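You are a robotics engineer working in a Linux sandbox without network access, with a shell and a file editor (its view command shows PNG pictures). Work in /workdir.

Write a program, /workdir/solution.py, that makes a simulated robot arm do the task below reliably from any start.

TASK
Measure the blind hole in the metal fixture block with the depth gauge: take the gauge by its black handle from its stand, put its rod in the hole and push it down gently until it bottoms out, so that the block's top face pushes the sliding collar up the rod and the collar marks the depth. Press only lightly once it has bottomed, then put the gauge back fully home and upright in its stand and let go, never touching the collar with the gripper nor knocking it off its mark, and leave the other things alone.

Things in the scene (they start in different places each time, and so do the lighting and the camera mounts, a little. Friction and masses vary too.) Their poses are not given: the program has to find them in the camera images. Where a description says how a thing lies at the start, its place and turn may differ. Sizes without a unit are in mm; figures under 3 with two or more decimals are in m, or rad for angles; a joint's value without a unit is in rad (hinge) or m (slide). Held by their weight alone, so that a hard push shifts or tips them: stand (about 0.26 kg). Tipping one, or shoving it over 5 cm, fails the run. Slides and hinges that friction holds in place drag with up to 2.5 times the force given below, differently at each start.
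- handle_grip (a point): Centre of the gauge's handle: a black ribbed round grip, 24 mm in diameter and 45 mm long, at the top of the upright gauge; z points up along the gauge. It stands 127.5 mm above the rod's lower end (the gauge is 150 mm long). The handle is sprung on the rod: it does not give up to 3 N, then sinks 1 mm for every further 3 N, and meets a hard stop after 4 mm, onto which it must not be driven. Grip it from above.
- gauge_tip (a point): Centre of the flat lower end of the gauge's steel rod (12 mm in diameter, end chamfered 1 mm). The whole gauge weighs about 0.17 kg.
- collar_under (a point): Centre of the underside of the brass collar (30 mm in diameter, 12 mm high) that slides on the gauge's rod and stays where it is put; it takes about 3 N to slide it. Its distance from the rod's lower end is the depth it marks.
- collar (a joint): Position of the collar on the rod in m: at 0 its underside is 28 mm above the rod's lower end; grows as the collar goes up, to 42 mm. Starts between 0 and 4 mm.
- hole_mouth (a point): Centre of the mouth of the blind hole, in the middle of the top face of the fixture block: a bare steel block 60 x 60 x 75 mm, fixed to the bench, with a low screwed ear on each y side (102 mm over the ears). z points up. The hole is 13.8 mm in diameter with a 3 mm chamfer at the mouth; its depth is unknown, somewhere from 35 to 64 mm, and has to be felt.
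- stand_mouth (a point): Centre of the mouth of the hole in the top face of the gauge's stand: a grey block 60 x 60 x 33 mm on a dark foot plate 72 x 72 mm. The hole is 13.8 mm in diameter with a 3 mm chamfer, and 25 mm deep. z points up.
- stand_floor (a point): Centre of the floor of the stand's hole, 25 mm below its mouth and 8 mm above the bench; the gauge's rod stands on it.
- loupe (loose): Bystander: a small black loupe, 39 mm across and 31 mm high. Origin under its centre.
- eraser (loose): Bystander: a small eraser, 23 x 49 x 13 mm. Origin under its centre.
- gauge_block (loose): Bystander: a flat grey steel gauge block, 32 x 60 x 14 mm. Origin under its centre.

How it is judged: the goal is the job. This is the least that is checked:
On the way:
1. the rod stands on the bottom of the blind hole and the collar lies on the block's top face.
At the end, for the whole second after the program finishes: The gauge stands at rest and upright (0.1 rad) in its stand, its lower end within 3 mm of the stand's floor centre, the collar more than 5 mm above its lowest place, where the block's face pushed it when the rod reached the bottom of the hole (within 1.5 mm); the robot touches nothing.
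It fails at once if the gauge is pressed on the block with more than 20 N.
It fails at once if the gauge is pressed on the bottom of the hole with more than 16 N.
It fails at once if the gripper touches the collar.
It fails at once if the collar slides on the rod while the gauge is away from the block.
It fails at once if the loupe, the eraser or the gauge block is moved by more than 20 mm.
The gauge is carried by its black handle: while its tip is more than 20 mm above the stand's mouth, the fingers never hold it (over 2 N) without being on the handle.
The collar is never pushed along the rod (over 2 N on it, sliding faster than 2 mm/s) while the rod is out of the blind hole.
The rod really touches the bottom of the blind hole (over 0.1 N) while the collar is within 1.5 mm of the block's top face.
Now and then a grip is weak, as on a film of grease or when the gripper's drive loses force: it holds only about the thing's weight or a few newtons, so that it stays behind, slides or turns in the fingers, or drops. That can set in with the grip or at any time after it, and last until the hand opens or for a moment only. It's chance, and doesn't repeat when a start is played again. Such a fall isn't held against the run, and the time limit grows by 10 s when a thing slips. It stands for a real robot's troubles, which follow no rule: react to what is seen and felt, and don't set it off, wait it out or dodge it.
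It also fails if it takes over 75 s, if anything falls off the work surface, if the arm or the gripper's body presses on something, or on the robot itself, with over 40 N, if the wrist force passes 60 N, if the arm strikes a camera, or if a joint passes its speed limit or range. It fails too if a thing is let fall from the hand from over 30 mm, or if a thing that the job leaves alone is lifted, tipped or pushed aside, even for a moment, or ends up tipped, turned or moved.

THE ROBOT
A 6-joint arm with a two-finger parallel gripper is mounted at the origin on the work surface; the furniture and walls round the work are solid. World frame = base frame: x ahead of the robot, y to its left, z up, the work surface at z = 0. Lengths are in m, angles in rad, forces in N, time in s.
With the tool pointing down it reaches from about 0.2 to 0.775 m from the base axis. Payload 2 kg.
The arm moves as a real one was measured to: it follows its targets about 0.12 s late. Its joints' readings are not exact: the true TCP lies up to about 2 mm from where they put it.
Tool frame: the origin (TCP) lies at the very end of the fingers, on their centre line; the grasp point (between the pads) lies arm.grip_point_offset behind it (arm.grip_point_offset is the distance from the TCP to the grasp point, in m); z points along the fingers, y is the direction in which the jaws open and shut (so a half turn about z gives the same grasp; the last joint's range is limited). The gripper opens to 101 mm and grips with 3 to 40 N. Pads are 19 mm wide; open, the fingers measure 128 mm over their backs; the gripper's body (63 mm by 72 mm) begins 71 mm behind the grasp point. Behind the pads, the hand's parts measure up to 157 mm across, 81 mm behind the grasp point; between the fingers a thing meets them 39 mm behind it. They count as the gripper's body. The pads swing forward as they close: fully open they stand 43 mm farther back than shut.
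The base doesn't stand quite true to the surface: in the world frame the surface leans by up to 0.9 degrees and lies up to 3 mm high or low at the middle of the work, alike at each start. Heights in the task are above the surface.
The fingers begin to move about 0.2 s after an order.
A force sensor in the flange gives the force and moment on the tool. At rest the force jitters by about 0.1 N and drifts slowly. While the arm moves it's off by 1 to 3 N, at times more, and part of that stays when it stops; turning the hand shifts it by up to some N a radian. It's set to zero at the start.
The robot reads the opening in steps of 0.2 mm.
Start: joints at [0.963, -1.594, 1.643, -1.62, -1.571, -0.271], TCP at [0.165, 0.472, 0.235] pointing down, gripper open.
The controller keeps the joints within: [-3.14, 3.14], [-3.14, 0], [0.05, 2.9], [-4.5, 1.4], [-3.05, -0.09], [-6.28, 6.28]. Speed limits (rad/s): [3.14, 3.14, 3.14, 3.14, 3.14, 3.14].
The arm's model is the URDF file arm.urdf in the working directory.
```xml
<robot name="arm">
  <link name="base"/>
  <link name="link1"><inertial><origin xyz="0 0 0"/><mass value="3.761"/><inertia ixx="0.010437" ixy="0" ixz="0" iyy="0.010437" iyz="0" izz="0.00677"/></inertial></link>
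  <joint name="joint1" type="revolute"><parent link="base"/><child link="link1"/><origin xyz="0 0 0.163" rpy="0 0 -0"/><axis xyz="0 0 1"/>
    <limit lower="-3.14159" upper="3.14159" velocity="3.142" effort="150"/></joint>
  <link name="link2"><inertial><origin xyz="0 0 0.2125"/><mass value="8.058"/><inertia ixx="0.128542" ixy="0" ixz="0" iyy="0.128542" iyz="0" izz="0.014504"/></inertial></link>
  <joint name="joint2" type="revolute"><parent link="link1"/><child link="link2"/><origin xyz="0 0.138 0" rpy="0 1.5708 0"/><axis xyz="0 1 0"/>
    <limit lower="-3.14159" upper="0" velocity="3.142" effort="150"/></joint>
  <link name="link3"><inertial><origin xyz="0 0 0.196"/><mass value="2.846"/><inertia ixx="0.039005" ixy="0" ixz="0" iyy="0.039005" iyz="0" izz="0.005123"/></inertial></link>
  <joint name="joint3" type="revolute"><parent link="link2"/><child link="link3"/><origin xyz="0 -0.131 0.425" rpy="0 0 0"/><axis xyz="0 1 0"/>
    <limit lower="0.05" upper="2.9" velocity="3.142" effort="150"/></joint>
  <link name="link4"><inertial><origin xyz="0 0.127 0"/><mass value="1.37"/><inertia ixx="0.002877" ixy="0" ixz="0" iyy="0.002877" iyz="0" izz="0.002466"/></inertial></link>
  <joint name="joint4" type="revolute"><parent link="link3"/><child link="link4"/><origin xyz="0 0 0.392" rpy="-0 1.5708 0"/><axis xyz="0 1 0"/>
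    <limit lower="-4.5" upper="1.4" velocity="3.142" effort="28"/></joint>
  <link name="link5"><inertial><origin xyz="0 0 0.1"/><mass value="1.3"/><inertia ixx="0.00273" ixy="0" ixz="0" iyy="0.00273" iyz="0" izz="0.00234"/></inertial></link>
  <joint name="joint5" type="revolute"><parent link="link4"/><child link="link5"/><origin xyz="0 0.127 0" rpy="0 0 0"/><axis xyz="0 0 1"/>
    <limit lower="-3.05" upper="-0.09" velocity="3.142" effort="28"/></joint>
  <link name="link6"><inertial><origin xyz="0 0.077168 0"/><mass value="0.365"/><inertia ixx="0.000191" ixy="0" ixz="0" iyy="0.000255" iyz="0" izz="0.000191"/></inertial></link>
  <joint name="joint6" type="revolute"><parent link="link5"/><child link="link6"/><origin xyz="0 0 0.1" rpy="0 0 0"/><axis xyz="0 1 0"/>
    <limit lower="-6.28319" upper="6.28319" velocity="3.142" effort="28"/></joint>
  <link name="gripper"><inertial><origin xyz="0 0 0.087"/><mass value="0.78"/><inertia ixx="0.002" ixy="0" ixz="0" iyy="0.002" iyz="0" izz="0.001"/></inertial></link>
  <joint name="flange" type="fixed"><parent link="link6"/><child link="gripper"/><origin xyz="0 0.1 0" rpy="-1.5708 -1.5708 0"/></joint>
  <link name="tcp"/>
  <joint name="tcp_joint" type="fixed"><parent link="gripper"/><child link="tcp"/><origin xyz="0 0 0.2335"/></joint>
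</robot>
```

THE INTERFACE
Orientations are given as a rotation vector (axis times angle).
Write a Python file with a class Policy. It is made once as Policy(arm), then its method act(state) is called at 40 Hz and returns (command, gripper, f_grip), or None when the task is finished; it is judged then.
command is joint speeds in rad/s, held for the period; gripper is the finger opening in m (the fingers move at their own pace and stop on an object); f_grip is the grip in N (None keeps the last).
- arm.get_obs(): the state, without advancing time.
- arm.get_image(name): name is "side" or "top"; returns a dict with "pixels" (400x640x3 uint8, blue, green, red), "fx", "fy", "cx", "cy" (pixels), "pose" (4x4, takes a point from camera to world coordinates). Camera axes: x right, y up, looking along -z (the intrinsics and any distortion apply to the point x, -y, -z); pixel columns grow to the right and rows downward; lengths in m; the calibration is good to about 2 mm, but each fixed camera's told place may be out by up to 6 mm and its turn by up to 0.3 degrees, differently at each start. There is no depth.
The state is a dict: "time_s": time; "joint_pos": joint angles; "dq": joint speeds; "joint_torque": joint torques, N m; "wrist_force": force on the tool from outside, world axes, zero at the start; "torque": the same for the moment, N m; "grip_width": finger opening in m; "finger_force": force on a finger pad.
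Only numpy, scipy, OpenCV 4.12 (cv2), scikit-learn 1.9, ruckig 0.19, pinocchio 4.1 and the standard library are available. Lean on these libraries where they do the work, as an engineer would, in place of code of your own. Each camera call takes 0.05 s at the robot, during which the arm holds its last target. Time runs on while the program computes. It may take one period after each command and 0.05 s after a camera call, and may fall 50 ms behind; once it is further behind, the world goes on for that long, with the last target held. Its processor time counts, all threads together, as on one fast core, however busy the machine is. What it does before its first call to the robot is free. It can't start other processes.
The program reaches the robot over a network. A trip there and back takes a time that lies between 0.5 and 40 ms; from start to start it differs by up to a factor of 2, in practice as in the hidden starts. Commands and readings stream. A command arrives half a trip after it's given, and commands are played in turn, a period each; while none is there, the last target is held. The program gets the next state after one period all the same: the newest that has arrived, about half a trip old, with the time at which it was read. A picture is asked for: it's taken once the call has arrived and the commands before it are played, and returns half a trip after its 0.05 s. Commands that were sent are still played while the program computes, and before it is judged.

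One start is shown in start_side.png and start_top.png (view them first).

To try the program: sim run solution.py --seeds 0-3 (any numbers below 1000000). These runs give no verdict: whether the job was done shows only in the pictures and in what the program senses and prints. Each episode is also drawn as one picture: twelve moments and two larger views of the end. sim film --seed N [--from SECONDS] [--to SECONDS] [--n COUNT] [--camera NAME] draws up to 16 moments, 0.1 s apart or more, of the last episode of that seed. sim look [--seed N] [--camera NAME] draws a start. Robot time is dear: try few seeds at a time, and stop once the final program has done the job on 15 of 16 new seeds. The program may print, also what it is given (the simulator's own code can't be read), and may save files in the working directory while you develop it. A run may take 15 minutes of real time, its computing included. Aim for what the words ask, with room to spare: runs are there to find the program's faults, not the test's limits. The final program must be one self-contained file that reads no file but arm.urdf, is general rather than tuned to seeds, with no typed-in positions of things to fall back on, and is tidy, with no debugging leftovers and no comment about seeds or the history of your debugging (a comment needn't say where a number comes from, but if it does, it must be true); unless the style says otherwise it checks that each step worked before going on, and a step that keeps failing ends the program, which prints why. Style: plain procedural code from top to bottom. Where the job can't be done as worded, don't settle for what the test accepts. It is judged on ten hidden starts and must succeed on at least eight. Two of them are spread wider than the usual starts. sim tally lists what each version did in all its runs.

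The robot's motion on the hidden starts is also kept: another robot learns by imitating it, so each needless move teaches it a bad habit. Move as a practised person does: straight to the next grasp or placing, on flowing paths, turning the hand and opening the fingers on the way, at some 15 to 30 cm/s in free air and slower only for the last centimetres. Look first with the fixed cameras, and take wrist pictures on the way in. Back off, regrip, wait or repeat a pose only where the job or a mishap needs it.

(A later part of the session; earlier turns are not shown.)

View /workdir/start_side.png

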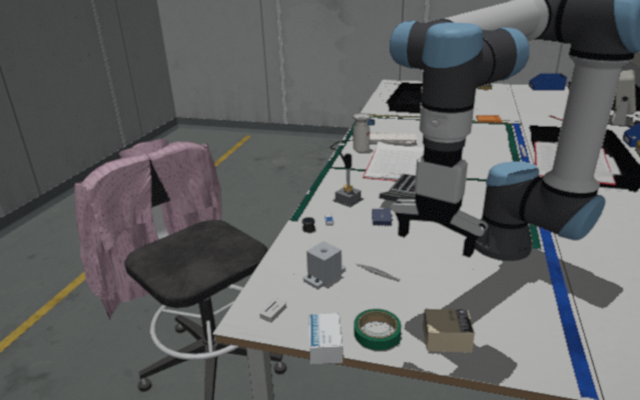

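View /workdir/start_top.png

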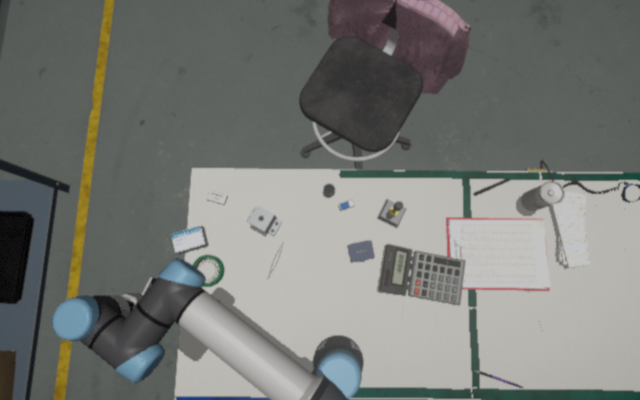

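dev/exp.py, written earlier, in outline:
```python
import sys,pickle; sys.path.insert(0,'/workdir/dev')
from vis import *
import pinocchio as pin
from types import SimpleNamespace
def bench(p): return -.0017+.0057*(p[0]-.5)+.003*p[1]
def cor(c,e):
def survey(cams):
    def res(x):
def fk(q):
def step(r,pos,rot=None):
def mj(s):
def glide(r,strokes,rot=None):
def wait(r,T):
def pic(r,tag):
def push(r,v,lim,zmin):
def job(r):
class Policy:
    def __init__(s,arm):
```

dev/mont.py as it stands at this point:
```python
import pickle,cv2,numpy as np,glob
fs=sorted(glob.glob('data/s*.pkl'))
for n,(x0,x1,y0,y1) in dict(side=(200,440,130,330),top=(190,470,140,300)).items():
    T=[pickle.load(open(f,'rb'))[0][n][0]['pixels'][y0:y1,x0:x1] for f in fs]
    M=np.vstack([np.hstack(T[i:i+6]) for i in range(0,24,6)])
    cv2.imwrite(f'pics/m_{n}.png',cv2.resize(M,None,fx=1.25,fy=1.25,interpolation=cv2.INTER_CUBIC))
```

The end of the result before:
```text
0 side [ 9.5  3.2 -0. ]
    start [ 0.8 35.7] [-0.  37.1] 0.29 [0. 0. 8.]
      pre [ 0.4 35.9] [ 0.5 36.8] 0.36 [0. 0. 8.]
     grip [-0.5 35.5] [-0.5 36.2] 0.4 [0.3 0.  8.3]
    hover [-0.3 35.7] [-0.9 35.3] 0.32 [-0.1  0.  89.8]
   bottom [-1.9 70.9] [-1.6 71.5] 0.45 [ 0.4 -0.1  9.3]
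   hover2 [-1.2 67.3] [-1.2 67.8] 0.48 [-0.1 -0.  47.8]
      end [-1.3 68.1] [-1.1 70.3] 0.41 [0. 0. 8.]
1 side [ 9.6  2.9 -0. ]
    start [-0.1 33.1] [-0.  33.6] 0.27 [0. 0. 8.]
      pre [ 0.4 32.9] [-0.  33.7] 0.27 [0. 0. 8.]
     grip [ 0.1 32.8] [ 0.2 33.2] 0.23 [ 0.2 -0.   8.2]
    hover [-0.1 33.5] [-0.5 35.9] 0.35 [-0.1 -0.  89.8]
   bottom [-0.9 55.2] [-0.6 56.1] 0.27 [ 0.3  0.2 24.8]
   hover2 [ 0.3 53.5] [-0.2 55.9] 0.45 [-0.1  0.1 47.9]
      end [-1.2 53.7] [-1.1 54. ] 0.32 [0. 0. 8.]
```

```bash
cd /workdir; cat > solution.py <<'E'
"""Measure the fixture's blind hole with the depth gauge and put the gauge back in its stand.

The job is the generator do_job() near the end; every `yield` is one control period.
Positions are in the robot's base frame, in m. A seat is a hole that the gauge can stand in.
"""
import os
from types import SimpleNamespace

import cv2
import numpy as np
import pinocchio as pin
from ruckig import InputParameter, Ruckig, Trajectory
from scipy.optimize import least_squares

DT = 0.025
UP = np.array([0.0, 0.0, 1.0])

# The parts. Heights on the gauge count from its tip.
BLOCK_TOP = 0.075
STAND_TOP, STAND_DEPTH = 0.033, 0.025
HOLE_DEPTHS = (0.035, 0.064)
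COLLAR_LOW, COLLAR_HEIGHT = 0.028, 0.012
HANDLE_END, GAUGE_LENGTH = 0.105, 0.150
SCREWS = [(x, y) for x in (-0.013, 0.013) for y in (-0.040, 0.040)]

# The hand.
HANG = 0.109            # from the TCP down to the gauge's tip, with the pads on the handle's middle
OPEN, SHUT = 0.060, 0.016  # SHUT pinches the handle, but cannot pinch the rod
GRIP_FORCE = 25.0
CLEARANCE = 0.042       # as far as the handle can slide down in the fingers and still be held
SLIP = 0.006            # a shift in the fingers that calls for a new grip

# Speeds in m/s.
TRAVEL, LIFT, APPROACH, GUIDED, FEEL, CREEP = 0.28, 0.20, 0.08, 0.04, 0.009, 0.003

# Forces along the rod in N. The collar drags with up to 7.5 N; the handle's stop comes at 15 N.
TOUCH, HOME, BLOCKED, BOTTOMED, JAMMED = 1.5, 3.0, 6.0, 9.0, 11.0

# The arm's blue joint caps serve to correct the cameras' told poses. For each cap that a camera
# sees at the start: joint number, centre of the patch seen in that joint's frame, scatter in pixels.
CAPS = @CAPS@

MODEL = pin.buildModelFromUrdf(os.path.join(os.path.dirname(os.path.abspath(__file__)), "arm.urdf"))
DATA = MODEL.createData()
TCP = MODEL.getFrameId("tcp")


class Failure(Exception):
    """The job cannot go on."""


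class Slipped(Exception):
    """The gauge has left the fingers, or must be gripped anew."""


# ---------------------------------------------------------------- cameras

def take_picture(robot, name):
    """A camera's picture, white-balanced on the bench, with the corrected pose once that is known."""
    cam = dict(robot.arm.get_image(name))
    pixels = cam["pixels"].astype(np.float32)
    sample = pixels[::8, ::8].reshape(-1, 3)
    level = sample.sum(1)
    cam["image"] = pixels / np.median(sample[level >= np.percentile(level, 80)], 0)
    cam["pose"] = robot.camera_poses.get(name, cam["pose"])
    return cam


def project(cam, points):
    local = (points - cam["pose"][:3, 3]) @ cam["pose"][:3, :3]
    return np.stack([cam["cx"] - cam["fx"] * local[..., 0] / local[..., 2],
                     cam["cy"] + cam["fy"] * local[..., 1] / local[..., 2]], -1)


def back_project(cam, pixel, point, normal=UP):
    """Where a pixel's ray meets the plane through `point`."""
    ray = cam["pose"][:3, :3] @ [(pixel[0] - cam["cx"]) / cam["fx"], (cam["cy"] - pixel[1]) / cam["fy"], -1.0]
    eye = cam["pose"][:3, 3]
    return eye + ray * ((point - eye) @ normal) / (ray @ normal)


def sample_at(cam, image, points):
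    pixels = project(cam, points).astype(np.float32).reshape(1, -1, 2)
    return cv2.remap(image, pixels, None, cv2.INTER_LINEAR)[0]


def blobs(mask, smallest, largest):
    _, _, stats, centres = cv2.connectedComponentsWithStats(mask.astype(np.uint8))
    area = stats[1:, cv2.CC_STAT_AREA]
    return centres[1:][(area >= smallest) & (area <= largest)]


def nearest(pixels, pixel, within):
    distance = np.linalg.norm(pixels - pixel, axis=1)
    return pixels[distance.argmin()] if len(pixels) and distance.min() < within else None


def cap_blobs(cam):
    b, g, r = cv2.split(cv2.GaussianBlur(cam["image"], (0, 0), 0.6))
    blue = b - r
    peak = cv2.dilate(blue, np.ones((5, 5), np.uint8))
    mask = (blue > 0.5 * peak) & (peak > 0.07) & (g - r > 0.4 * blue) & (g - r < 0.95 * blue)
    return blobs(cv2.morphologyEx(mask.astype(np.uint8), cv2.MORPH_OPEN, np.ones((3, 3), np.uint8)), 300, 3000)


def brass_blobs(cam):
    b, g, r = cv2.split(cam["image"])
    warm = r - b
    peak = cv2.dilate(warm, np.ones((5, 5), np.uint8))
    mask = (warm > 0.4 * peak) & (warm > 0.08) & (warm > 0.17 * r) & (g - b > 0.35 * warm) & (g - b < 0.9 * warm)
    return blobs(mask, 10, 400)


# ---------------------------------------------------------------- shapes of the parts
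# A solid is a prism, given by its lower and its upper ring of corners. Later solids hide earlier ones.

def box(half_x, half_y, z0, z1, y=0.0):
    ring = np.array([[half_x, y + half_y], [-half_x, y + half_y], [-half_x, y - half_y], [half_x, y - half_y]])
    return np.stack([np.c_[ring, np.full(4, z)] for z in (z0, z1)])


def cylinder(radius, z0, z1, x=0.0, y=0.0):
    angle = np.arange(16) * np.pi / 8
    return np.stack([np.c_[x + radius * np.cos(angle), y + radius * np.sin(angle), np.full(16, z)] for z in (z0, z1)])


def placed(solids, x, y, yaw):
    return [solid @ pin.exp3(yaw * UP).T + [x, y, 0.0] for solid in solids]


def stand_shape(cam, x, y, yaw):
    """The stand with the gauge in it."""
    floor = STAND_TOP - STAND_DEPTH
    collar = floor + COLLAR_LOW + 0.002
    return placed([box(0.036, 0.036, 0.0, 0.004), box(0.030, 0.030, 0.004, STAND_TOP),
                   cylinder(0.015, collar, collar + COLLAR_HEIGHT),
                   cylinder(0.006, collar + COLLAR_HEIGHT, floor + HANDLE_END),
                   cylinder(0.012, floor + HANDLE_END, floor + GAUGE_LENGTH)], x, y, yaw)


def block_shape(cam, x, y, yaw):
    ears = [[box(0.025, 0.0105, 0.0, 0.010, side * 0.0405)]
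            + [cylinder(0.0055, 0.010, 0.015, *screw) for screw in SCREWS if screw[1] * side > 0] for side in (-1, 1)]
    body = [box(0.030, 0.030, 0.0, BLOCK_TOP), cylinder(0.0099, BLOCK_TOP, BLOCK_TOP),
            cylinder(0.0069, BLOCK_TOP - 0.003, BLOCK_TOP - 0.003)]
    return placed(ears[0] + ears[1] + body, x, y, yaw)


def faces(cam, solids):
    """Each face's outline in the picture; None for a face that is turned away."""
    outlines = []
    for solid in solids:
        low, high = project(cam, solid).astype(np.float32)
        if len(low) == 4:
            sides = [np.array([low[i - 1], low[i], high[i], high[i - 1]]) for i in range(4)]
            outlines += [side if cv2.contourArea(side, True) < 0 else None for side in sides]
        else:
            outlines.append(cv2.convexHull(np.vstack([low, high]))[:, 0])
        outlines.append(high)
    return outlines


def coverage(cam, solids, corner, size, fine=6):
    """The share of each pixel of a patch that the background (0) and each face (1...) take up."""
    width, height = size
    labels = np.zeros((height * fine, width * fine), np.uint8)
    outlines = faces(cam, solids)
    for label, outline in enumerate(outlines, 1):
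        if outline is not None:
            corners = np.round(((outline - corner + 0.5) * fine - 0.5) * 16).astype(np.int32)
            cv2.fillConvexPoly(labels, corners, label, cv2.LINE_8, 4)
    count = len(outlines) + 1
    cells = (np.arange(height * fine)[:, None] // fine * width + np.arange(width * fine) // fine) * count
    share = np.bincount((cells + labels).ravel(), minlength=width * height * count) / fine ** 2
    return cv2.GaussianBlur(share.reshape(height, width, count).astype(np.float32), (5, 5), 0.85)


def fit_shape(cam, shape, start):
    """Refine (x, y, yaw) by drawing the shape over the picture, each face in the colour that fits best."""
    pose, steps = np.array(start, float), np.array([0.001, 0.001, 0.03])
    outline = project(cam, np.vstack([solid.reshape(-1, 3) for solid in shape(cam, *pose)]))
    corner = np.maximum(np.floor(outline.min(0)).astype(int) - 7, 0)
    far = np.minimum(np.ceil(outline.max(0)).astype(int) + 8, cam["image"].shape[1::-1])
    patch = cam["image"][corner[1]:far[1], corner[0]:far[0]] ** 2.2
    for _ in range(6):
        share = coverage(cam, shape(cam, *pose), corner, far - corner)
        outside = (share[..., 0] > 0.99).astype(np.float32)
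        inside = outside == 0
        background = (cv2.GaussianBlur(patch * outside[..., None], (0, 0), 1.2)
                      / (cv2.GaussianBlur(outside, (0, 0), 1.2)[..., None] + 1e-9))[inside]
        shares = share[inside][:, 1:]
        to_colours = np.linalg.solve(shares.T @ shares + 0.02 * np.eye(shares.shape[1]), shares.T)
        target = patch[inside] - share[inside][:, :1] * background
        colours = to_colours @ target
        error = target - shares @ colours
        weight = 1 / np.sqrt(1 + (error ** 2).mean(1, keepdims=True) / 0.04 ** 2)
        slopes = []
        for step in np.diag(steps):
            ahead, back = (coverage(cam, shape(cam, *p), corner, far - corner)[inside] for p in (pose + step, pose - step))
            change = ((ahead - back)[:, 1:] @ colours + (ahead - back)[:, :1] * background) / 2
            slopes.append(((change - shares @ (to_colours @ change)) * weight).ravel())
        move = np.linalg.lstsq(np.stack(slopes, 1), (error * weight).ravel(), rcond=None)[0]
        pose += np.clip(move, -3, 3) * steps
        if np.abs(move).max() < 0.15:
            break
    return pose


# ---------------------------------------------------------------- finding the block and the stand

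def in_reach(point):
    return 0.2 < np.hypot(point[0], point[1]) < 0.8


def hole_candidates(cams):
    """Small dark spots on an even ground, seen from above."""
    grey = cams["top"]["image"].mean(2)
    ring = cv2.circle(np.zeros((13, 13), np.uint8), (6, 6), 6, 1)
    spot = cv2.GaussianBlur(grey, (0, 0), 1.0)
    darkest, lightest = cv2.erode(grey, ring), cv2.dilate(grey, ring)
    contrast = (darkest - spot - 0.3 * (lightest - darkest)) / (lightest + 0.05)
    v, u = np.nonzero((spot == cv2.erode(spot, np.ones((5, 5), np.uint8))) & (contrast > 0.02))
    points = [back_project(cams["top"], (u[i], v[i]), BLOCK_TOP * UP) for i in np.argsort(-contrast[v, u])]
    return [point for point in points if in_reach(point)][:8]


def collar_candidates(cams, height):
    """Brass patches that both cameras see at about the given height."""
    from_side = brass_blobs(cams["side"])
    points = [back_project(cams["top"], pixel, height * UP) for pixel in brass_blobs(cams["top"])]
    return [point for point in points
            if in_reach(point) and nearest(from_side, project(cams["side"], point), 16) is not None]


def match_edges(cam, gradient, solid, reach):
    """How well a box's edges match the picture's, and at what shift of up to `reach` pixels."""
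    points, normals = [], []
    for outline in faces(cam, [solid]):
        if outline is not None:
            along = np.roll(outline, 1, 0) - outline
            length = np.linalg.norm(along, axis=1, keepdims=True)
            for share in (0.15, 0.38, 0.62, 0.85):
                points.append(outline + share * along)
                normals.append(along[:, ::-1] * [1, -1] / np.maximum(length, 12))
    points, normals = np.round(np.vstack(points)).astype(int), np.vstack(normals)
    shifts = np.mgrid[-reach:reach + 1, -reach:reach + 1].reshape(2, -1).T
    u, v = np.clip(points + shifts[:, None], 0, np.array(gradient[0].shape[::-1]) - 1).transpose(2, 0, 1)
    gx, gy = gradient[0][v, u], gradient[1][v, u]
    match = np.abs(gx * normals[:, 0] + gy * normals[:, 1]) - np.abs(gy * normals[:, 0] - gx * normals[:, 1])
    score = (match / (np.hypot(gx, gy) + 0.015)).sum(1) / np.linalg.norm(normals, axis=1).sum()
    return score.max(), shifts[score.argmax()]


def find_box(cams, candidates, height, name):
    """Rough (x, y, yaw), for each camera, of the 60 mm square box that fits one of the candidates best."""
    gradients = {view: cv2.spatialGradient(cv2.cvtColor(cam["pixels"], cv2.COLOR_BGR2GRAY)) for view, cam in cams.items()}
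    gradients = {view: [g / (8 * 190.0) for g in pair] for view, pair in gradients.items()}
    best_score, best = 0.75, None
    for x, y, _ in candidates:
        foot = np.array([x, y, 0.0])
        for yaw in np.radians(np.arange(-40, 50, 10)):
            solid = placed([box(0.030, 0.030, 0.0, height)], x, y, yaw)[0]
            matches = {view: match_edges(cams[view], gradients[view], solid, reach) for view, reach in (("top", 1), ("side", 6))}
            score = sum(match[0] for match in matches.values())
            if score > best_score:
                best_score = score
                best = {view: np.r_[back_project(cam, project(cam, foot) + matches[view][1], foot)[:2], yaw]
                        for view, cam in cams.items()}
    if best is None:
        raise Failure(f"the {name} is not to be seen")
    return best


def turned_to_ears(cams, poses):
    """Settle the block's quarter turn by where the dark screw heads are."""
    darkness = np.zeros(2)
    for view, cam in cams.items():
        grey = cam["image"].mean(2)
        spots = cv2.GaussianBlur(grey, (0, 0), 2.0) - cv2.GaussianBlur(grey, (0, 0), 0.8)
        for quarter in (0, 1):
            heads = placed([np.c_[SCREWS, np.full(4, 0.013)]], *(poses[view] + [0, 0, quarter * np.pi / 2]))[0]
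            darkness[quarter] += np.sort(sample_at(cam, spots, heads))[2:].sum()
    return {view: pose + [0, 0, darkness.argmax() * np.pi / 2] for view, pose in poses.items()}


def adjust(cams, sightings, points):
    """Least-squares correction of both cameras' poses, and of `points`, which lie on parts on the bench.

    A sighting is (view, point or index into `points`, pixel, scatter in pixels).
    """
    def unpack(x):
        moved = {}
        for view, error in zip(cams, x[:12].reshape(2, 6)):
            pose = cams[view]["pose"].copy()
            pose[:3, 3] += error[:3]
            pose[:3, :3] = pin.exp3(error[3:]) @ pose[:3, :3]
            moved[view] = dict(cams[view], pose=pose)
        return moved, points + x[12:].reshape(-1, 3)

    def residuals(x):
        moved, shifted = unpack(x)
        seen = [(project(moved[view], shifted[point] if np.isscalar(point) else point) - pixel) / scatter
                for view, point, pixel, scatter in sightings]
        return np.concatenate(seen + [x[:12] / np.tile(np.repeat([0.0025, 0.002], 3), 2), x[14::3] / 0.003])

    return unpack(least_squares(residuals, np.zeros(12 + points.size), loss="soft_l1", f_scale=2.0, x_scale=0.001).x)


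def survey(robot):
    """Find the two seats with the fixed cameras, corrected on the arm's own joint caps."""
    cams = {view: take_picture(robot, view) for view in ("top", "side")}
    pin.forwardKinematics(MODEL, DATA, robot.joints)
    sightings = []
    for view, cam in cams.items():
        patches = cap_blobs(cam)
        caps = [(DATA.oMi[joint].act(np.array(centre)), scatter) for joint, centre, scatter in CAPS[view]]
        caps = [(view, point, nearest(patches, project(cam, point), 15), scatter) for point, scatter in caps]
        caps = [cap for cap in caps if cap[2] is not None]
        if len(caps) < 2:
            raise Failure(f"the {view} camera does not see the arm's joint caps")
        sightings += caps
    cams, _ = adjust(cams, sightings, np.zeros((0, 3)))

    collar_height = STAND_TOP - STAND_DEPTH + COLLAR_LOW + COLLAR_HEIGHT
    rough_block = turned_to_ears(cams, find_box(cams, hole_candidates(cams), BLOCK_TOP, "fixture block"))
    rough_stand = find_box(cams, collar_candidates(cams, collar_height), STAND_TOP, "gauge's stand")
    middle, points = 0.045, np.zeros((2, 3))
    for index, (shape, rough) in enumerate(((block_shape, rough_block), (stand_shape, rough_stand))):
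        for view, cam in cams.items():
            points[index] = [*fit_shape(cam, shape, rough[view])[:2], middle]
            sightings.append((view, index, project(cam, points[index]), 0.2))
    cams, points = adjust(cams, sightings, points)

    robot.camera_poses = {view: cam["pose"] for view, cam in cams.items()}
    sight = (points.mean(0) - cams["side"]["pose"][:3, 3]) * [1, 1, 0]
    robot.sight = sight / np.linalg.norm(sight)
    block = SimpleNamespace(name="block", mouth=points[0] + (BLOCK_TOP - middle) * UP, deepest=HOLE_DEPTHS[1])
    stand = SimpleNamespace(name="stand", mouth=points[1] + (STAND_TOP - middle) * UP, deepest=STAND_DEPTH)
    return block, stand, read_gauge(robot, cams["side"], stand.mouth - STAND_DEPTH * UP)


def read_gauge(robot, cam, expected_tip):
    """The upright gauge as the side camera shows it: its tip, and its mark (tip to collar). None if absent."""
    across = np.cross(robot.sight, UP)
    offsets = [back_project(cam, pixel, expected_tip, robot.sight) - expected_tip for pixel in brass_blobs(cam)]
    offsets = [offset for offset in offsets if abs(offset @ across) < 0.015 and -0.03 < offset[2] < 0.115]
    if not offsets:
        return None
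    collar = expected_tip + min(offsets, key=lambda offset: abs(offset @ across))

    # Follow the rod up from the collar to where the black handle begins.
    heights = np.arange(0.016, 0.095, 0.0005)
    shade = sample_at(cam, cam["image"].mean(2), collar + heights[:, None] * UP) ** 2.2
    black = shade.min()
    end = np.argmax(shade < black + 0.12 * (np.percentile(shade[:20], 50) - black))
    rod = np.median(shade[max(end - 22, 0):max(end - 8, 1)])
    lit = np.nonzero(shade[:end] > (rod + black) / 2)[0]
    if len(lit) == 0 or black > 0.5 * rod:
        return None
    ray = collar - cam["pose"][:3, 3]
    handle_end = heights[lit[-1]] - 0.012 * ray[2] / np.hypot(ray[0], ray[1])
    return SimpleNamespace(tip=collar + (handle_end - HANDLE_END) * UP, mark=HANDLE_END - handle_end - COLLAR_HEIGHT / 2)


# ---------------------------------------------------------------- moving

def tcp_pose(joints):
    pin.framesForwardKinematics(MODEL, DATA, joints)
    return DATA.oMf[TCP].translation.copy(), DATA.oMf[TCP].rotation.copy()


def command(robot, position, rotation=None):
    """Take the TCP's target to this pose in one period."""
    robot.velocity, robot.position = (position - robot.position) / DT, position
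    robot.rotation = robot.rotation if rotation is None else rotation
    joints = robot.joints.copy()
    for _ in range(2):
        at, turned = tcp_pose(joints)
        jacobian = pin.computeFrameJacobian(MODEL, DATA, joints, TCP, pin.LOCAL_WORLD_ALIGNED)
        joints += np.linalg.solve(jacobian, np.r_[position - at, pin.log3(robot.rotation @ turned.T)])
    speeds, robot.joints = (joints - robot.joints) / DT, joints
    if (np.abs(speeds) > 0.8 * MODEL.velocityLimit).any() or (joints < MODEL.lowerPositionLimit).any() \
            or (joints > MODEL.upperPositionLimit).any():
        raise Failure("the path is out of the arm's reach")
    yield speeds, robot.opening, GRIP_FORCE


def stay(robot, seconds):
    for _ in range(round(seconds / DT)):
        yield from command(robot, robot.position)


def stroke(offset, speed):
    """The offsets, period by period, of a jerk-limited straight move from rest to rest."""
    length = max(np.linalg.norm(offset), 1e-6)
    limits, trajectory = InputParameter(1), Trajectory(1)
    limits.target_position, limits.max_velocity = [length], [speed]
    limits.max_acceleration, limits.max_jerk = [0.7], [3.5]
    Ruckig(1).calculate(limits, trajectory)
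    times = np.minimum(np.arange(DT, trajectory.duration + DT, DT), trajectory.duration)
    return np.array([trajectory.at_time(t)[0] for t in times]) / length * offset


def arch(start, goal, leave_height, enter_height, top):
    """A path up to `top`, across and down to `goal`, as three overlapping strokes.

    It is vertical below `leave_height` at its start and below `enter_height` at its end.
    """
    up, down = stroke((top - start[2]) * UP, LIFT), stroke((goal[2] - top) * UP, LIFT)
    across = stroke((goal - start) * [1, 1, 0], TRAVEL)
    begin_across = max((start[2] + up[:, 2] < leave_height).sum() - (np.linalg.norm(across, axis=1) < 0.001).sum(), 0)
    arrival = begin_across + (np.linalg.norm(across - across[-1], axis=1) > 0.002).sum()
    begin_down = max(arrival - (top + down[:, 2] > enter_height).sum(), len(up) * 3 // 4)
    strokes = ((up, 0), (across, begin_across), (down, begin_down))
    periods = max(begin + len(offsets) for offsets, begin in strokes)
    return start + sum(np.vstack([np.zeros((begin, 3)), np.pad(offsets, ((0, periods - begin - len(offsets)), (0, 0)), "edge")])
                       for offsets, begin in strokes)


def holding(robot):
    return 0.020 < robot.state["grip_width"] < 0.028


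def check_hold(robot):
    """Brake and raise Slipped if the fingers have shut on nothing."""
    if robot.state["grip_width"] < 0.020:
        velocity = robot.velocity
        for share in np.linspace(1, 0, 2 + int(np.linalg.norm(velocity) / 1.0 / DT))[1:]:
            yield from command(robot, robot.position + share * velocity * DT)
        raise Slipped("the gauge has left the fingers")


def follow(robot, path, loaded=False):
    for position in path:
        if loaded:
            yield from check_hold(robot)
        yield from command(robot, position)


def wait_for_fingers(robot):
    """Stand still until the fingers have answered the last order and come to rest."""
    widths = []
    while len(widths) < 2.0 / DT:
        widths.append(robot.state["grip_width"])
        there = holding(robot) and robot.state["finger_force"] > 1.0 if robot.opening == SHUT else widths[-1] > OPEN - 0.012
        if there and (robot.opening == OPEN or np.ptp(widths[-4:]) < 0.0003):
            return True
        yield from command(robot, robot.position)
    return False


# ---------------------------------------------------------------- the steps of the job

def grip(robot, gauge):
    """Bring the hand over the upright gauge, jaws across the side camera's view, and shut it on the handle."""
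    goal = gauge.tip + HANG * UP
    over = gauge.tip[2] + GAUGE_LENGTH + 0.010
    if np.linalg.norm((goal - robot.position)[:2]) < 0.012:
        path = robot.position + stroke(goal - robot.position, LIFT)
    else:
        path = arch(robot.position, goal, over, over, max(robot.position[2], over + 0.03))
    jaws = np.cross(robot.sight, UP)
    jaws *= np.sign(jaws @ robot.rotation[:, 1])
    first = robot.rotation
    turn = pin.log3(np.c_[np.cross(UP, jaws), jaws, -UP] @ first.T)
    robot.opening = OPEN
    for period, position in enumerate(path, 1):
        share = min(period / (0.7 * len(path)), 1.0)
        if period > len(path) - 0.2 / DT:
            robot.opening = SHUT
        yield from command(robot, position, pin.exp3(turn * share ** 2 * (3 - 2 * share)) @ first)
    if not (yield from wait_for_fingers(robot)):
        raise Slipped("the fingers have missed the handle")
    robot.hang, robot.mark = HANG, gauge.mark
    if robot.state["finger_force"] < 0.5 * GRIP_FORCE:
        raise Slipped("the grip is weak")


def look_at_held_gauge(robot):
    """See how the gauge sits in the hand. Returns the tip's place and how far it has slid down the fingers."""
    cam = take_picture(robot, "side")
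    hand = tcp_pose(robot.arm.get_obs()["joint_pos"])[0]
    gauge = read_gauge(robot, cam, hand - robot.hang * UP)
    print("look", None if gauge is None else (np.round((gauge.tip - hand) * 1e3, 1), round(gauge.mark * 1e3, 1)))
    if gauge is None:
        return hand - robot.hang * UP, np.zeros(3), 0.0
    slid = hand[2] - gauge.tip[2] - robot.hang
    slid = slid if abs(slid) > SLIP else 0.0
    robot.hang += slid
    return gauge.tip, (gauge.tip - hand) * [1, 1, 0], slid


def carry(robot, source, target, block):
    """Lift the gauge out of one seat and bring it over the other. Returns where the hand must go down."""
    def over(seat):
        return seat.mouth[2] + CLEARANCE + robot.hang

    goal = np.r_[target.mouth[:2], over(target)]
    top = over(block) + (0.015 if source is block else 0.0)
    yield from follow(robot, arch(robot.position, goal, over(source), over(target), top), loaded=True)
    _, offset, _ = look_at_held_gauge(robot)
    return target.mouth - offset


def lower(robot, seat, aim, first_contact, firm):
    """Lower the rod into a seat, yielding sideways to the hole, until it meets firm resistance.

    Nothing should resist until the depth `first_contact`. Returns whether it got that far
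    and was then stopped with at least the force `firm`.
    """
    readings, pushes, depths = [], [], []
    speed, touched_at = 0.0, None
    lever = (0.2335 + robot.hang)
    while robot.position[2] > seat.mouth[2] + max(0.028, HANG - seat.deepest - 0.015):
        yield from check_hold(robot)
        depth = seat.mouth[2] - robot.position[2] + robot.hang
        readings.append(np.r_[robot.state["wrist_force"][2], robot.state["torque"][:2]])
        if depth < -0.003 and len(readings) > 12:
            robot.zero = np.median(readings[-12:], 0)
        push, moment_x, moment_y = np.mean(readings[-2:], 0) - robot.zero if robot.zero is not None else np.zeros(3)
        pushes.append(push)
        depths.append(depth)

        # The collar drags with a steady force; the end of the hole makes the force climb above it.
        earlier = [p for p, d in zip(pushes, depths) if 0.0015 < depth - d < 0.004]
        rise = push - (np.median(earlier) if earlier else 0.0)
        if depth < first_contact:
            if push > BLOCKED:
                return False
        else:
            if push > max(firm, 0.0) and rise > 1.8 or push > JAMMED:
                return True

        if depth < -0.004:
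            wanted = min(APPROACH, np.sqrt(FEEL ** 2 + 0.3 * max(-0.006 - depth, 0.0)))
        elif 0.006 < depth < first_contact:
            wanted = min(GUIDED, np.sqrt(FEEL ** 2 + 0.3 * max(first_contact - 0.001 - depth, 0.0)))
        else:
            wanted = FEEL
        if depth > -0.004 and rise > 1.2:
            wanted = CREEP
        speed = min(wanted, speed + 0.4 * DT)

        if depth < -0.004:
            sideways = np.clip(6.0 * (aim - robot.position)[:2], -speed, speed)
        else:
            force = np.array([-moment_y, moment_x]) / lever
            sideways = np.clip(0.0008 * (force - np.clip(force, -0.15, 0.15)), -0.004, 0.004)
        yield from command(robot, robot.position + np.r_[sideways, -speed] * DT)
    raise Slipped("the fingers slide down the handle")


def insert(robot, seat, aim, first_contact, firm):
    """Lower the gauge into a seat; if the tip lands beside the hole, lift it and try next to that spot."""
    robot.zero = None
    for along in (0.004, -0.004, 0.008, -0.008, None):
        if (yield from lower(robot, seat, aim, first_contact, firm)):
            return
        print("blocked", seat.name, np.round((robot.position - robot.hang * UP - seat.mouth) * 1e3, 1))
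        if along is None:
            break
        tip, offset, _ = look_at_held_gauge(robot)
        aim = seat.mouth - offset + along * robot.sight
        clear = np.r_[aim[:2], seat.mouth[2] + robot.hang + 0.007]
        yield from follow(robot, arch(robot.position, clear, clear[2] - 0.004, clear[2], clear[2]), loaded=True)
    raise Failure(f"the rod does not go into the {seat.name}'s hole")


def measure(robot, block, aim):
    """Push the rod to the bottom of the blind hole and check that the collar lies on the block."""
    yield from insert(robot, block, aim, COLLAR_LOW - 0.004, BOTTOMED)
    yield from stay(robot, 0.1)
    tip, _, _ = look_at_held_gauge(robot)
    if abs(robot.hang - HANG) > SLIP:
        raise Slipped("the handle has slid in the fingers")
    depth = block.mouth[2] - robot.position[2] + robot.hang - 0.003
    print("depth", depth, block.mouth[2] - tip[2], np.round((robot.position - block.mouth) * 1e3, 1))
    return depth


def put_back(robot, stand, aim):
    """Seat the gauge on the stand's floor, let go and draw the hand back."""
    yield from insert(robot, stand, aim, STAND_DEPTH - 0.005, HOME)
    print("home", np.round((robot.position - robot.hang * UP - stand.mouth) * 1e3, 1))
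    robot.opening = OPEN
    if not (yield from wait_for_fingers(robot)):
        raise Failure("the fingers do not open")
    yield from follow(robot, robot.position + stroke((GAUGE_LENGTH - robot.hang + 0.02) * UP, LIFT))


def find_gauge_again(robot, seats):
    """Open the hand and see which seat the gauge stands in."""
    robot.opening = OPEN
    yield from wait_for_fingers(robot)
    yield from stay(robot, 0.3)
    cam = take_picture(robot, "side")
    for seat in seats:
        gauge = read_gauge(robot, cam, seat.mouth - STAND_DEPTH * UP)
        if gauge is not None and gauge.tip[2] < seat.mouth[2] - 0.015:
            return seat, gauge
    raise Failure("the gauge has fallen")


def do_job(robot):
    robot.joints = robot.state["joint_pos"].copy()
    robot.position, robot.rotation = tcp_pose(robot.joints)
    block, stand, gauge = survey(robot)
    print("survey", block.mouth, stand.mouth, gauge)
    seat, gauge = stand, SimpleNamespace(tip=stand.mouth - STAND_DEPTH * UP, mark=COLLAR_LOW)
    for _ in range(5):
        try:
            yield from grip(robot, gauge)
            aim = robot.position
            if seat is stand:
                aim = yield from carry(robot, stand, block, block)
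            depth = yield from measure(robot, block, aim)
            aim = yield from carry(robot, block, stand, block)
            yield from put_back(robot, stand, aim)
            gauge = read_gauge(robot, take_picture(robot, "side"), stand.mouth - STAND_DEPTH * UP)
            print("end", gauge.tip - stand.mouth, gauge.mark, depth)
            return
        except Slipped as mishap:
            print(f"{robot.state['time_s']:.1f} s: {mishap}")
            seat, gauge = yield from find_gauge_again(robot, (stand, block))
    raise Failure("the gauge keeps slipping")


class Policy:
    def __init__(self, arm):
        self.robot = SimpleNamespace(arm=arm, camera_poses={}, opening=OPEN, zero=None)
        self.job = do_job(self.robot)

    def act(self, state):
        self.robot.state = state
        try:
            return next(self.job, None)
        except Failure as why:
            print(f"Stopped: {why}.")
            return None
E
python - <<'E'
import sys; sys.path.insert(0,'dev')
from exp import *
pin.forwardKinematics(M,D,np.array([0.9627,-1.5939,1.6434,-1.6203,-1.5708,-0.2713]))
J={'top':[3,5,4,1],'side':[5,3,4,1,2]}
t='{\n'
for n in CAPS:
    rows=['(%d, (%.4f, %.4f, %.4f), %g)'%(j,*D.oMi[j].actInv(np.array(P)),s) for j,(P,s) in zip(J[n],CAPS[n])]
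    t+='    "%s": [\n'%n+''.join('        %s,\n'%r for r in rows)+'    ],\n'
t+='}';print(t)
s=open('solution.py').read().replace('@CAPS@',t);open('solution.py','w').write(s)
E
cat > dev/off.py <<'E'
import sys,pickle,glob,time; sys.path.insert(0,'.')
from solution import *
np.set_printoptions(precision=1,suppress=True,linewidth=200)
R=[]
for f in sorted(glob.glob('data/s*.pkl')):
    ims,st=pickle.load(open(f,'rb'));o=[]
    for k in (0,1):
        r=SimpleNamespace(arm=SimpleNamespace(get_image=lambda n:ims[n][k]),camera_poses={},joints=st['joint_pos']);t=time.process_time()
        b,s,g=survey(r);o.append(np.r_[b.mouth-.075*UP,s.mouth-.033*UP,g.tip-s.mouth+.025*UP,g.mark]*1e3)
    R.append(o[0]);print(f[-7:-4],'%.2f'%(time.process_time()-t),o[0],abs(o[0]-o[1]).max().round(1))
R=np.array(R);print(R.mean(0),R.std(0));P=np.vstack([R[:,:3],R[:,3:6]]);A=np.c_[np.ones(len(P)),P[:,0]-500,P[:,1]];c=np.linalg.lstsq(A,P[:,2])[0];print(c*[1,1e3,1e3],(P[:,2]-A@c).std())
E
OMP_NUM_THREADS=1 python dev/off.py
```

```text
{
    "top": [
        (3, (-0.0288, -0.0403, 0.3884), 0.2),
        (5, (0.0105, -0.0665, 0.0878), 0.2),
        (4, (-0.0324, 0.1206, -0.0432), 0.25),
        (1, (0.0068, -0.0238, 0.0851), 0.9),
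    ],
    "side": [
        (5, (-0.0023, -0.0320, 0.1063), 0.2),
        (3, (-0.0043, -0.0374, 0.4119), 0.2),
        (4, (-0.0083, 0.1534, -0.0306), 0.5),
        (1, (0.0066, 0.0002, 0.0492), 0.2),
        (2, (0.0091, 0.0499, -0.0011), 0.2),
    ],
}
000 0.54 [ 538.1 -145.6   -0.5  526.5  177.3   -0.9    0.8    0.3    2.3   27.8] 0.2
001 0.36 [ 494.   322.6    0.8  480.3 -140.3   -2.2   -0.1   -0.     2.1   25.6] 0.2
002 0.35 [515.6 -88.3  -2.2 490.9 259.3  -0.8   1.1   0.3  -0.8  28.9] 0.2
003 0.28 [ 474.   271.8    0.6  474.1 -104.9   -0.9   -0.3   -0.1    1.8   25.6] 0.5
004 0.32 [ 465.  -282.6   -2.5  489.1  133.8   -2.2    0.6    0.1    2.2   27.8] 0.2
005 0.38 [ 486.6  223.3   -0.4  433.7 -226.8   -5.     0.6    0.1    3.    27. ] 0.4
006 0.49 [479.6 -91.   -1.1 447.8 274.   -2.6   0.7   0.2   2.5  24.6] 0.1
007 0.36 [506.8 305.7   0.8 484.4 -96.8  -1.9  -0.   -0.    3.1  28.2] 0.4
008 0.40 [ 457.6 -222.1   -0.7  419.6  249.2   -1.4    1.3    0.3    2.2   25. ] 0.5
009 0.39 [ 513.   198.1   -0.4  501.4 -125.5   -3.5    1.5    0.5    2.4   27.1] 0.1
010 0.29 [ 437.  -203.6   -0.2  467.8  203.5   -0.6    0.4    0.1    2.8   25.6] 0.3
011 0.33 [ 535.2 -215.    -1.7  532.9  132.8   -0.2    1.3    0.4    0.7   27.6] 0.5
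012 0.32 [ 471.1  236.    -0.8  478.3 -249.    -3.3   -0.    -0.     2.7   26.5] 0.5
013 0.44 [ 502.9  255.4    0.1  447.7 -132.9   -3.2    0.5    0.1    2.9   27.2] 0.5
014 0.46 [ 527.8  132.1   -0.1  515.3 -244.9   -3.3   -0.8   -0.2    3.1   26.8] 1.2
015 0.34 [ 432.  -247.    -3.1  439.9  233.    -1.6    0.5    0.1    2.6   26.3] 1.6
016 0.46 [ 541.6  106.8   -1.1  545.4 -341.9   -3.     1.7    0.5    2.6   28.4] 0.5
017 0.38 [ 461.  -277.9   -3.5  504.    96.4   -2.5    0.3    0.1    2.2   27. ] 0.6
018 0.36 [431.6 318.    1.4 470.7 -98.3  -0.4  -0.6  -0.2   2.   28.4] 0.4
019 0.34 [ 535.4  258.4    0.9  527.8 -165.9   -2.    -0.2   -0.1    2.6   27. ] 0.5
020 0.47 [ 477.7  242.7   -1.3  486.7 -203.8   -2.6    0.4    0.1    2.7   27.8] 1.0
021 0.40 [ 528.  -141.5   -0.8  538.4  214.5   -0.5   -0.2   -0.1    3.    25.8] 0.2
022 0.41 [ 509.7  145.6    0.   515.4 -160.1   -2.5    0.4    0.1    2.4   26.3] 0.5
023 0.43 [505.9 -71.3  -0.5 509.7 302.5  -0.6   1.    0.3   0.3  25.3] 1.0
024 0.31 [ 529.5  115.5   -1.4  546.2 -265.1   -3.8    1.8    0.5    2.3   26.6] 0.5
025 0.46 [ 470.2 -171.2   -1.6  480.3  204.6   -0.6    1.7    0.5    0.7   27.6] 0.5
026 0.33 [ 515.3 -199.     0.5  493.   162.7   -1.    -0.5   -0.2    2.5   26.6] 1.1
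027 0.37 [ 492.2   59.    -1.3  508.3 -283.5   -3.     0.2    0.     2.4   28.8] 0.5
028 0.40 [ 474.3 -142.4   -1.3  530.3  324.2   -1.     0.3    0.1    2.6   25.3] 0.2
029 0.31 [ 549.8 -322.7   -1.   543.8  135.6   -0.8    0.1    0.     2.6   27.6] 0.1
030 0.35 [ 515.2 -109.9   -0.1  476.8  235.3   -0.7    0.7    0.2    2.3   26.6] 0.5
031 0.30 [ 522.6  205.6    0.9  506.3 -195.6   -1.2   -0.8   -0.3    2.3   26.1] 1.3
032 0.32 [500.2 283.6  -1.1 537.5 -68.5  -2.6   0.1   0.    2.   25.9] 0.5
033 0.47 [ 511.2  259.4   -0.1  521.7 -165.3   -3.1   -0.    -0.     2.8   28.2] 0.5
034 0.34 [ 488.  -172.7   -2.1  453.6  238.2   -2.4    0.6    0.2    2.4   27.4] 0.5
035 0.32 [ 514.6  159.8    0.9  497.7 -295.8   -3.3    0.2    0.1    3.5   26.3] 0.6
036 0.35 [ 462.9 -143.4   -1.3  427.7  241.9   -2.     0.7    0.2    2.3   26.1] 0.3
037 0.37 [ 494.8  284.3    0.8  467.4 -140.9   -1.6    0.9    0.3    2.2   25.8] 0.3
038 0.45 [ 506.7 -154.9   -2.3  474.8  270.3   -0.8    0.7    0.2    2.6   25.5] 0.2
039 0.51 [478.6 317.5  -0.1 483.9 -52.2  -1.9  -0.3  -0.1   1.7  27.2] 0.5
040 0.49 [ 433.3  184.1    0.3  429.3 -187.5   -2.3    1.5    0.4    3.5   25.3] 0.5
Traceback (most recent call last):
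  File "/workdir/dev/off.py", line 9, in <module>
    b,s,g=survey(r);o.append(np.r_[b.mouth-.075*UP,s.mouth-.033*UP,g.tip-s.mouth+.025*UP,g.mark]*1e3)
                                                                   ^^^^^
AttributeError: 'NoneType' object has no attribute 'tip'
```

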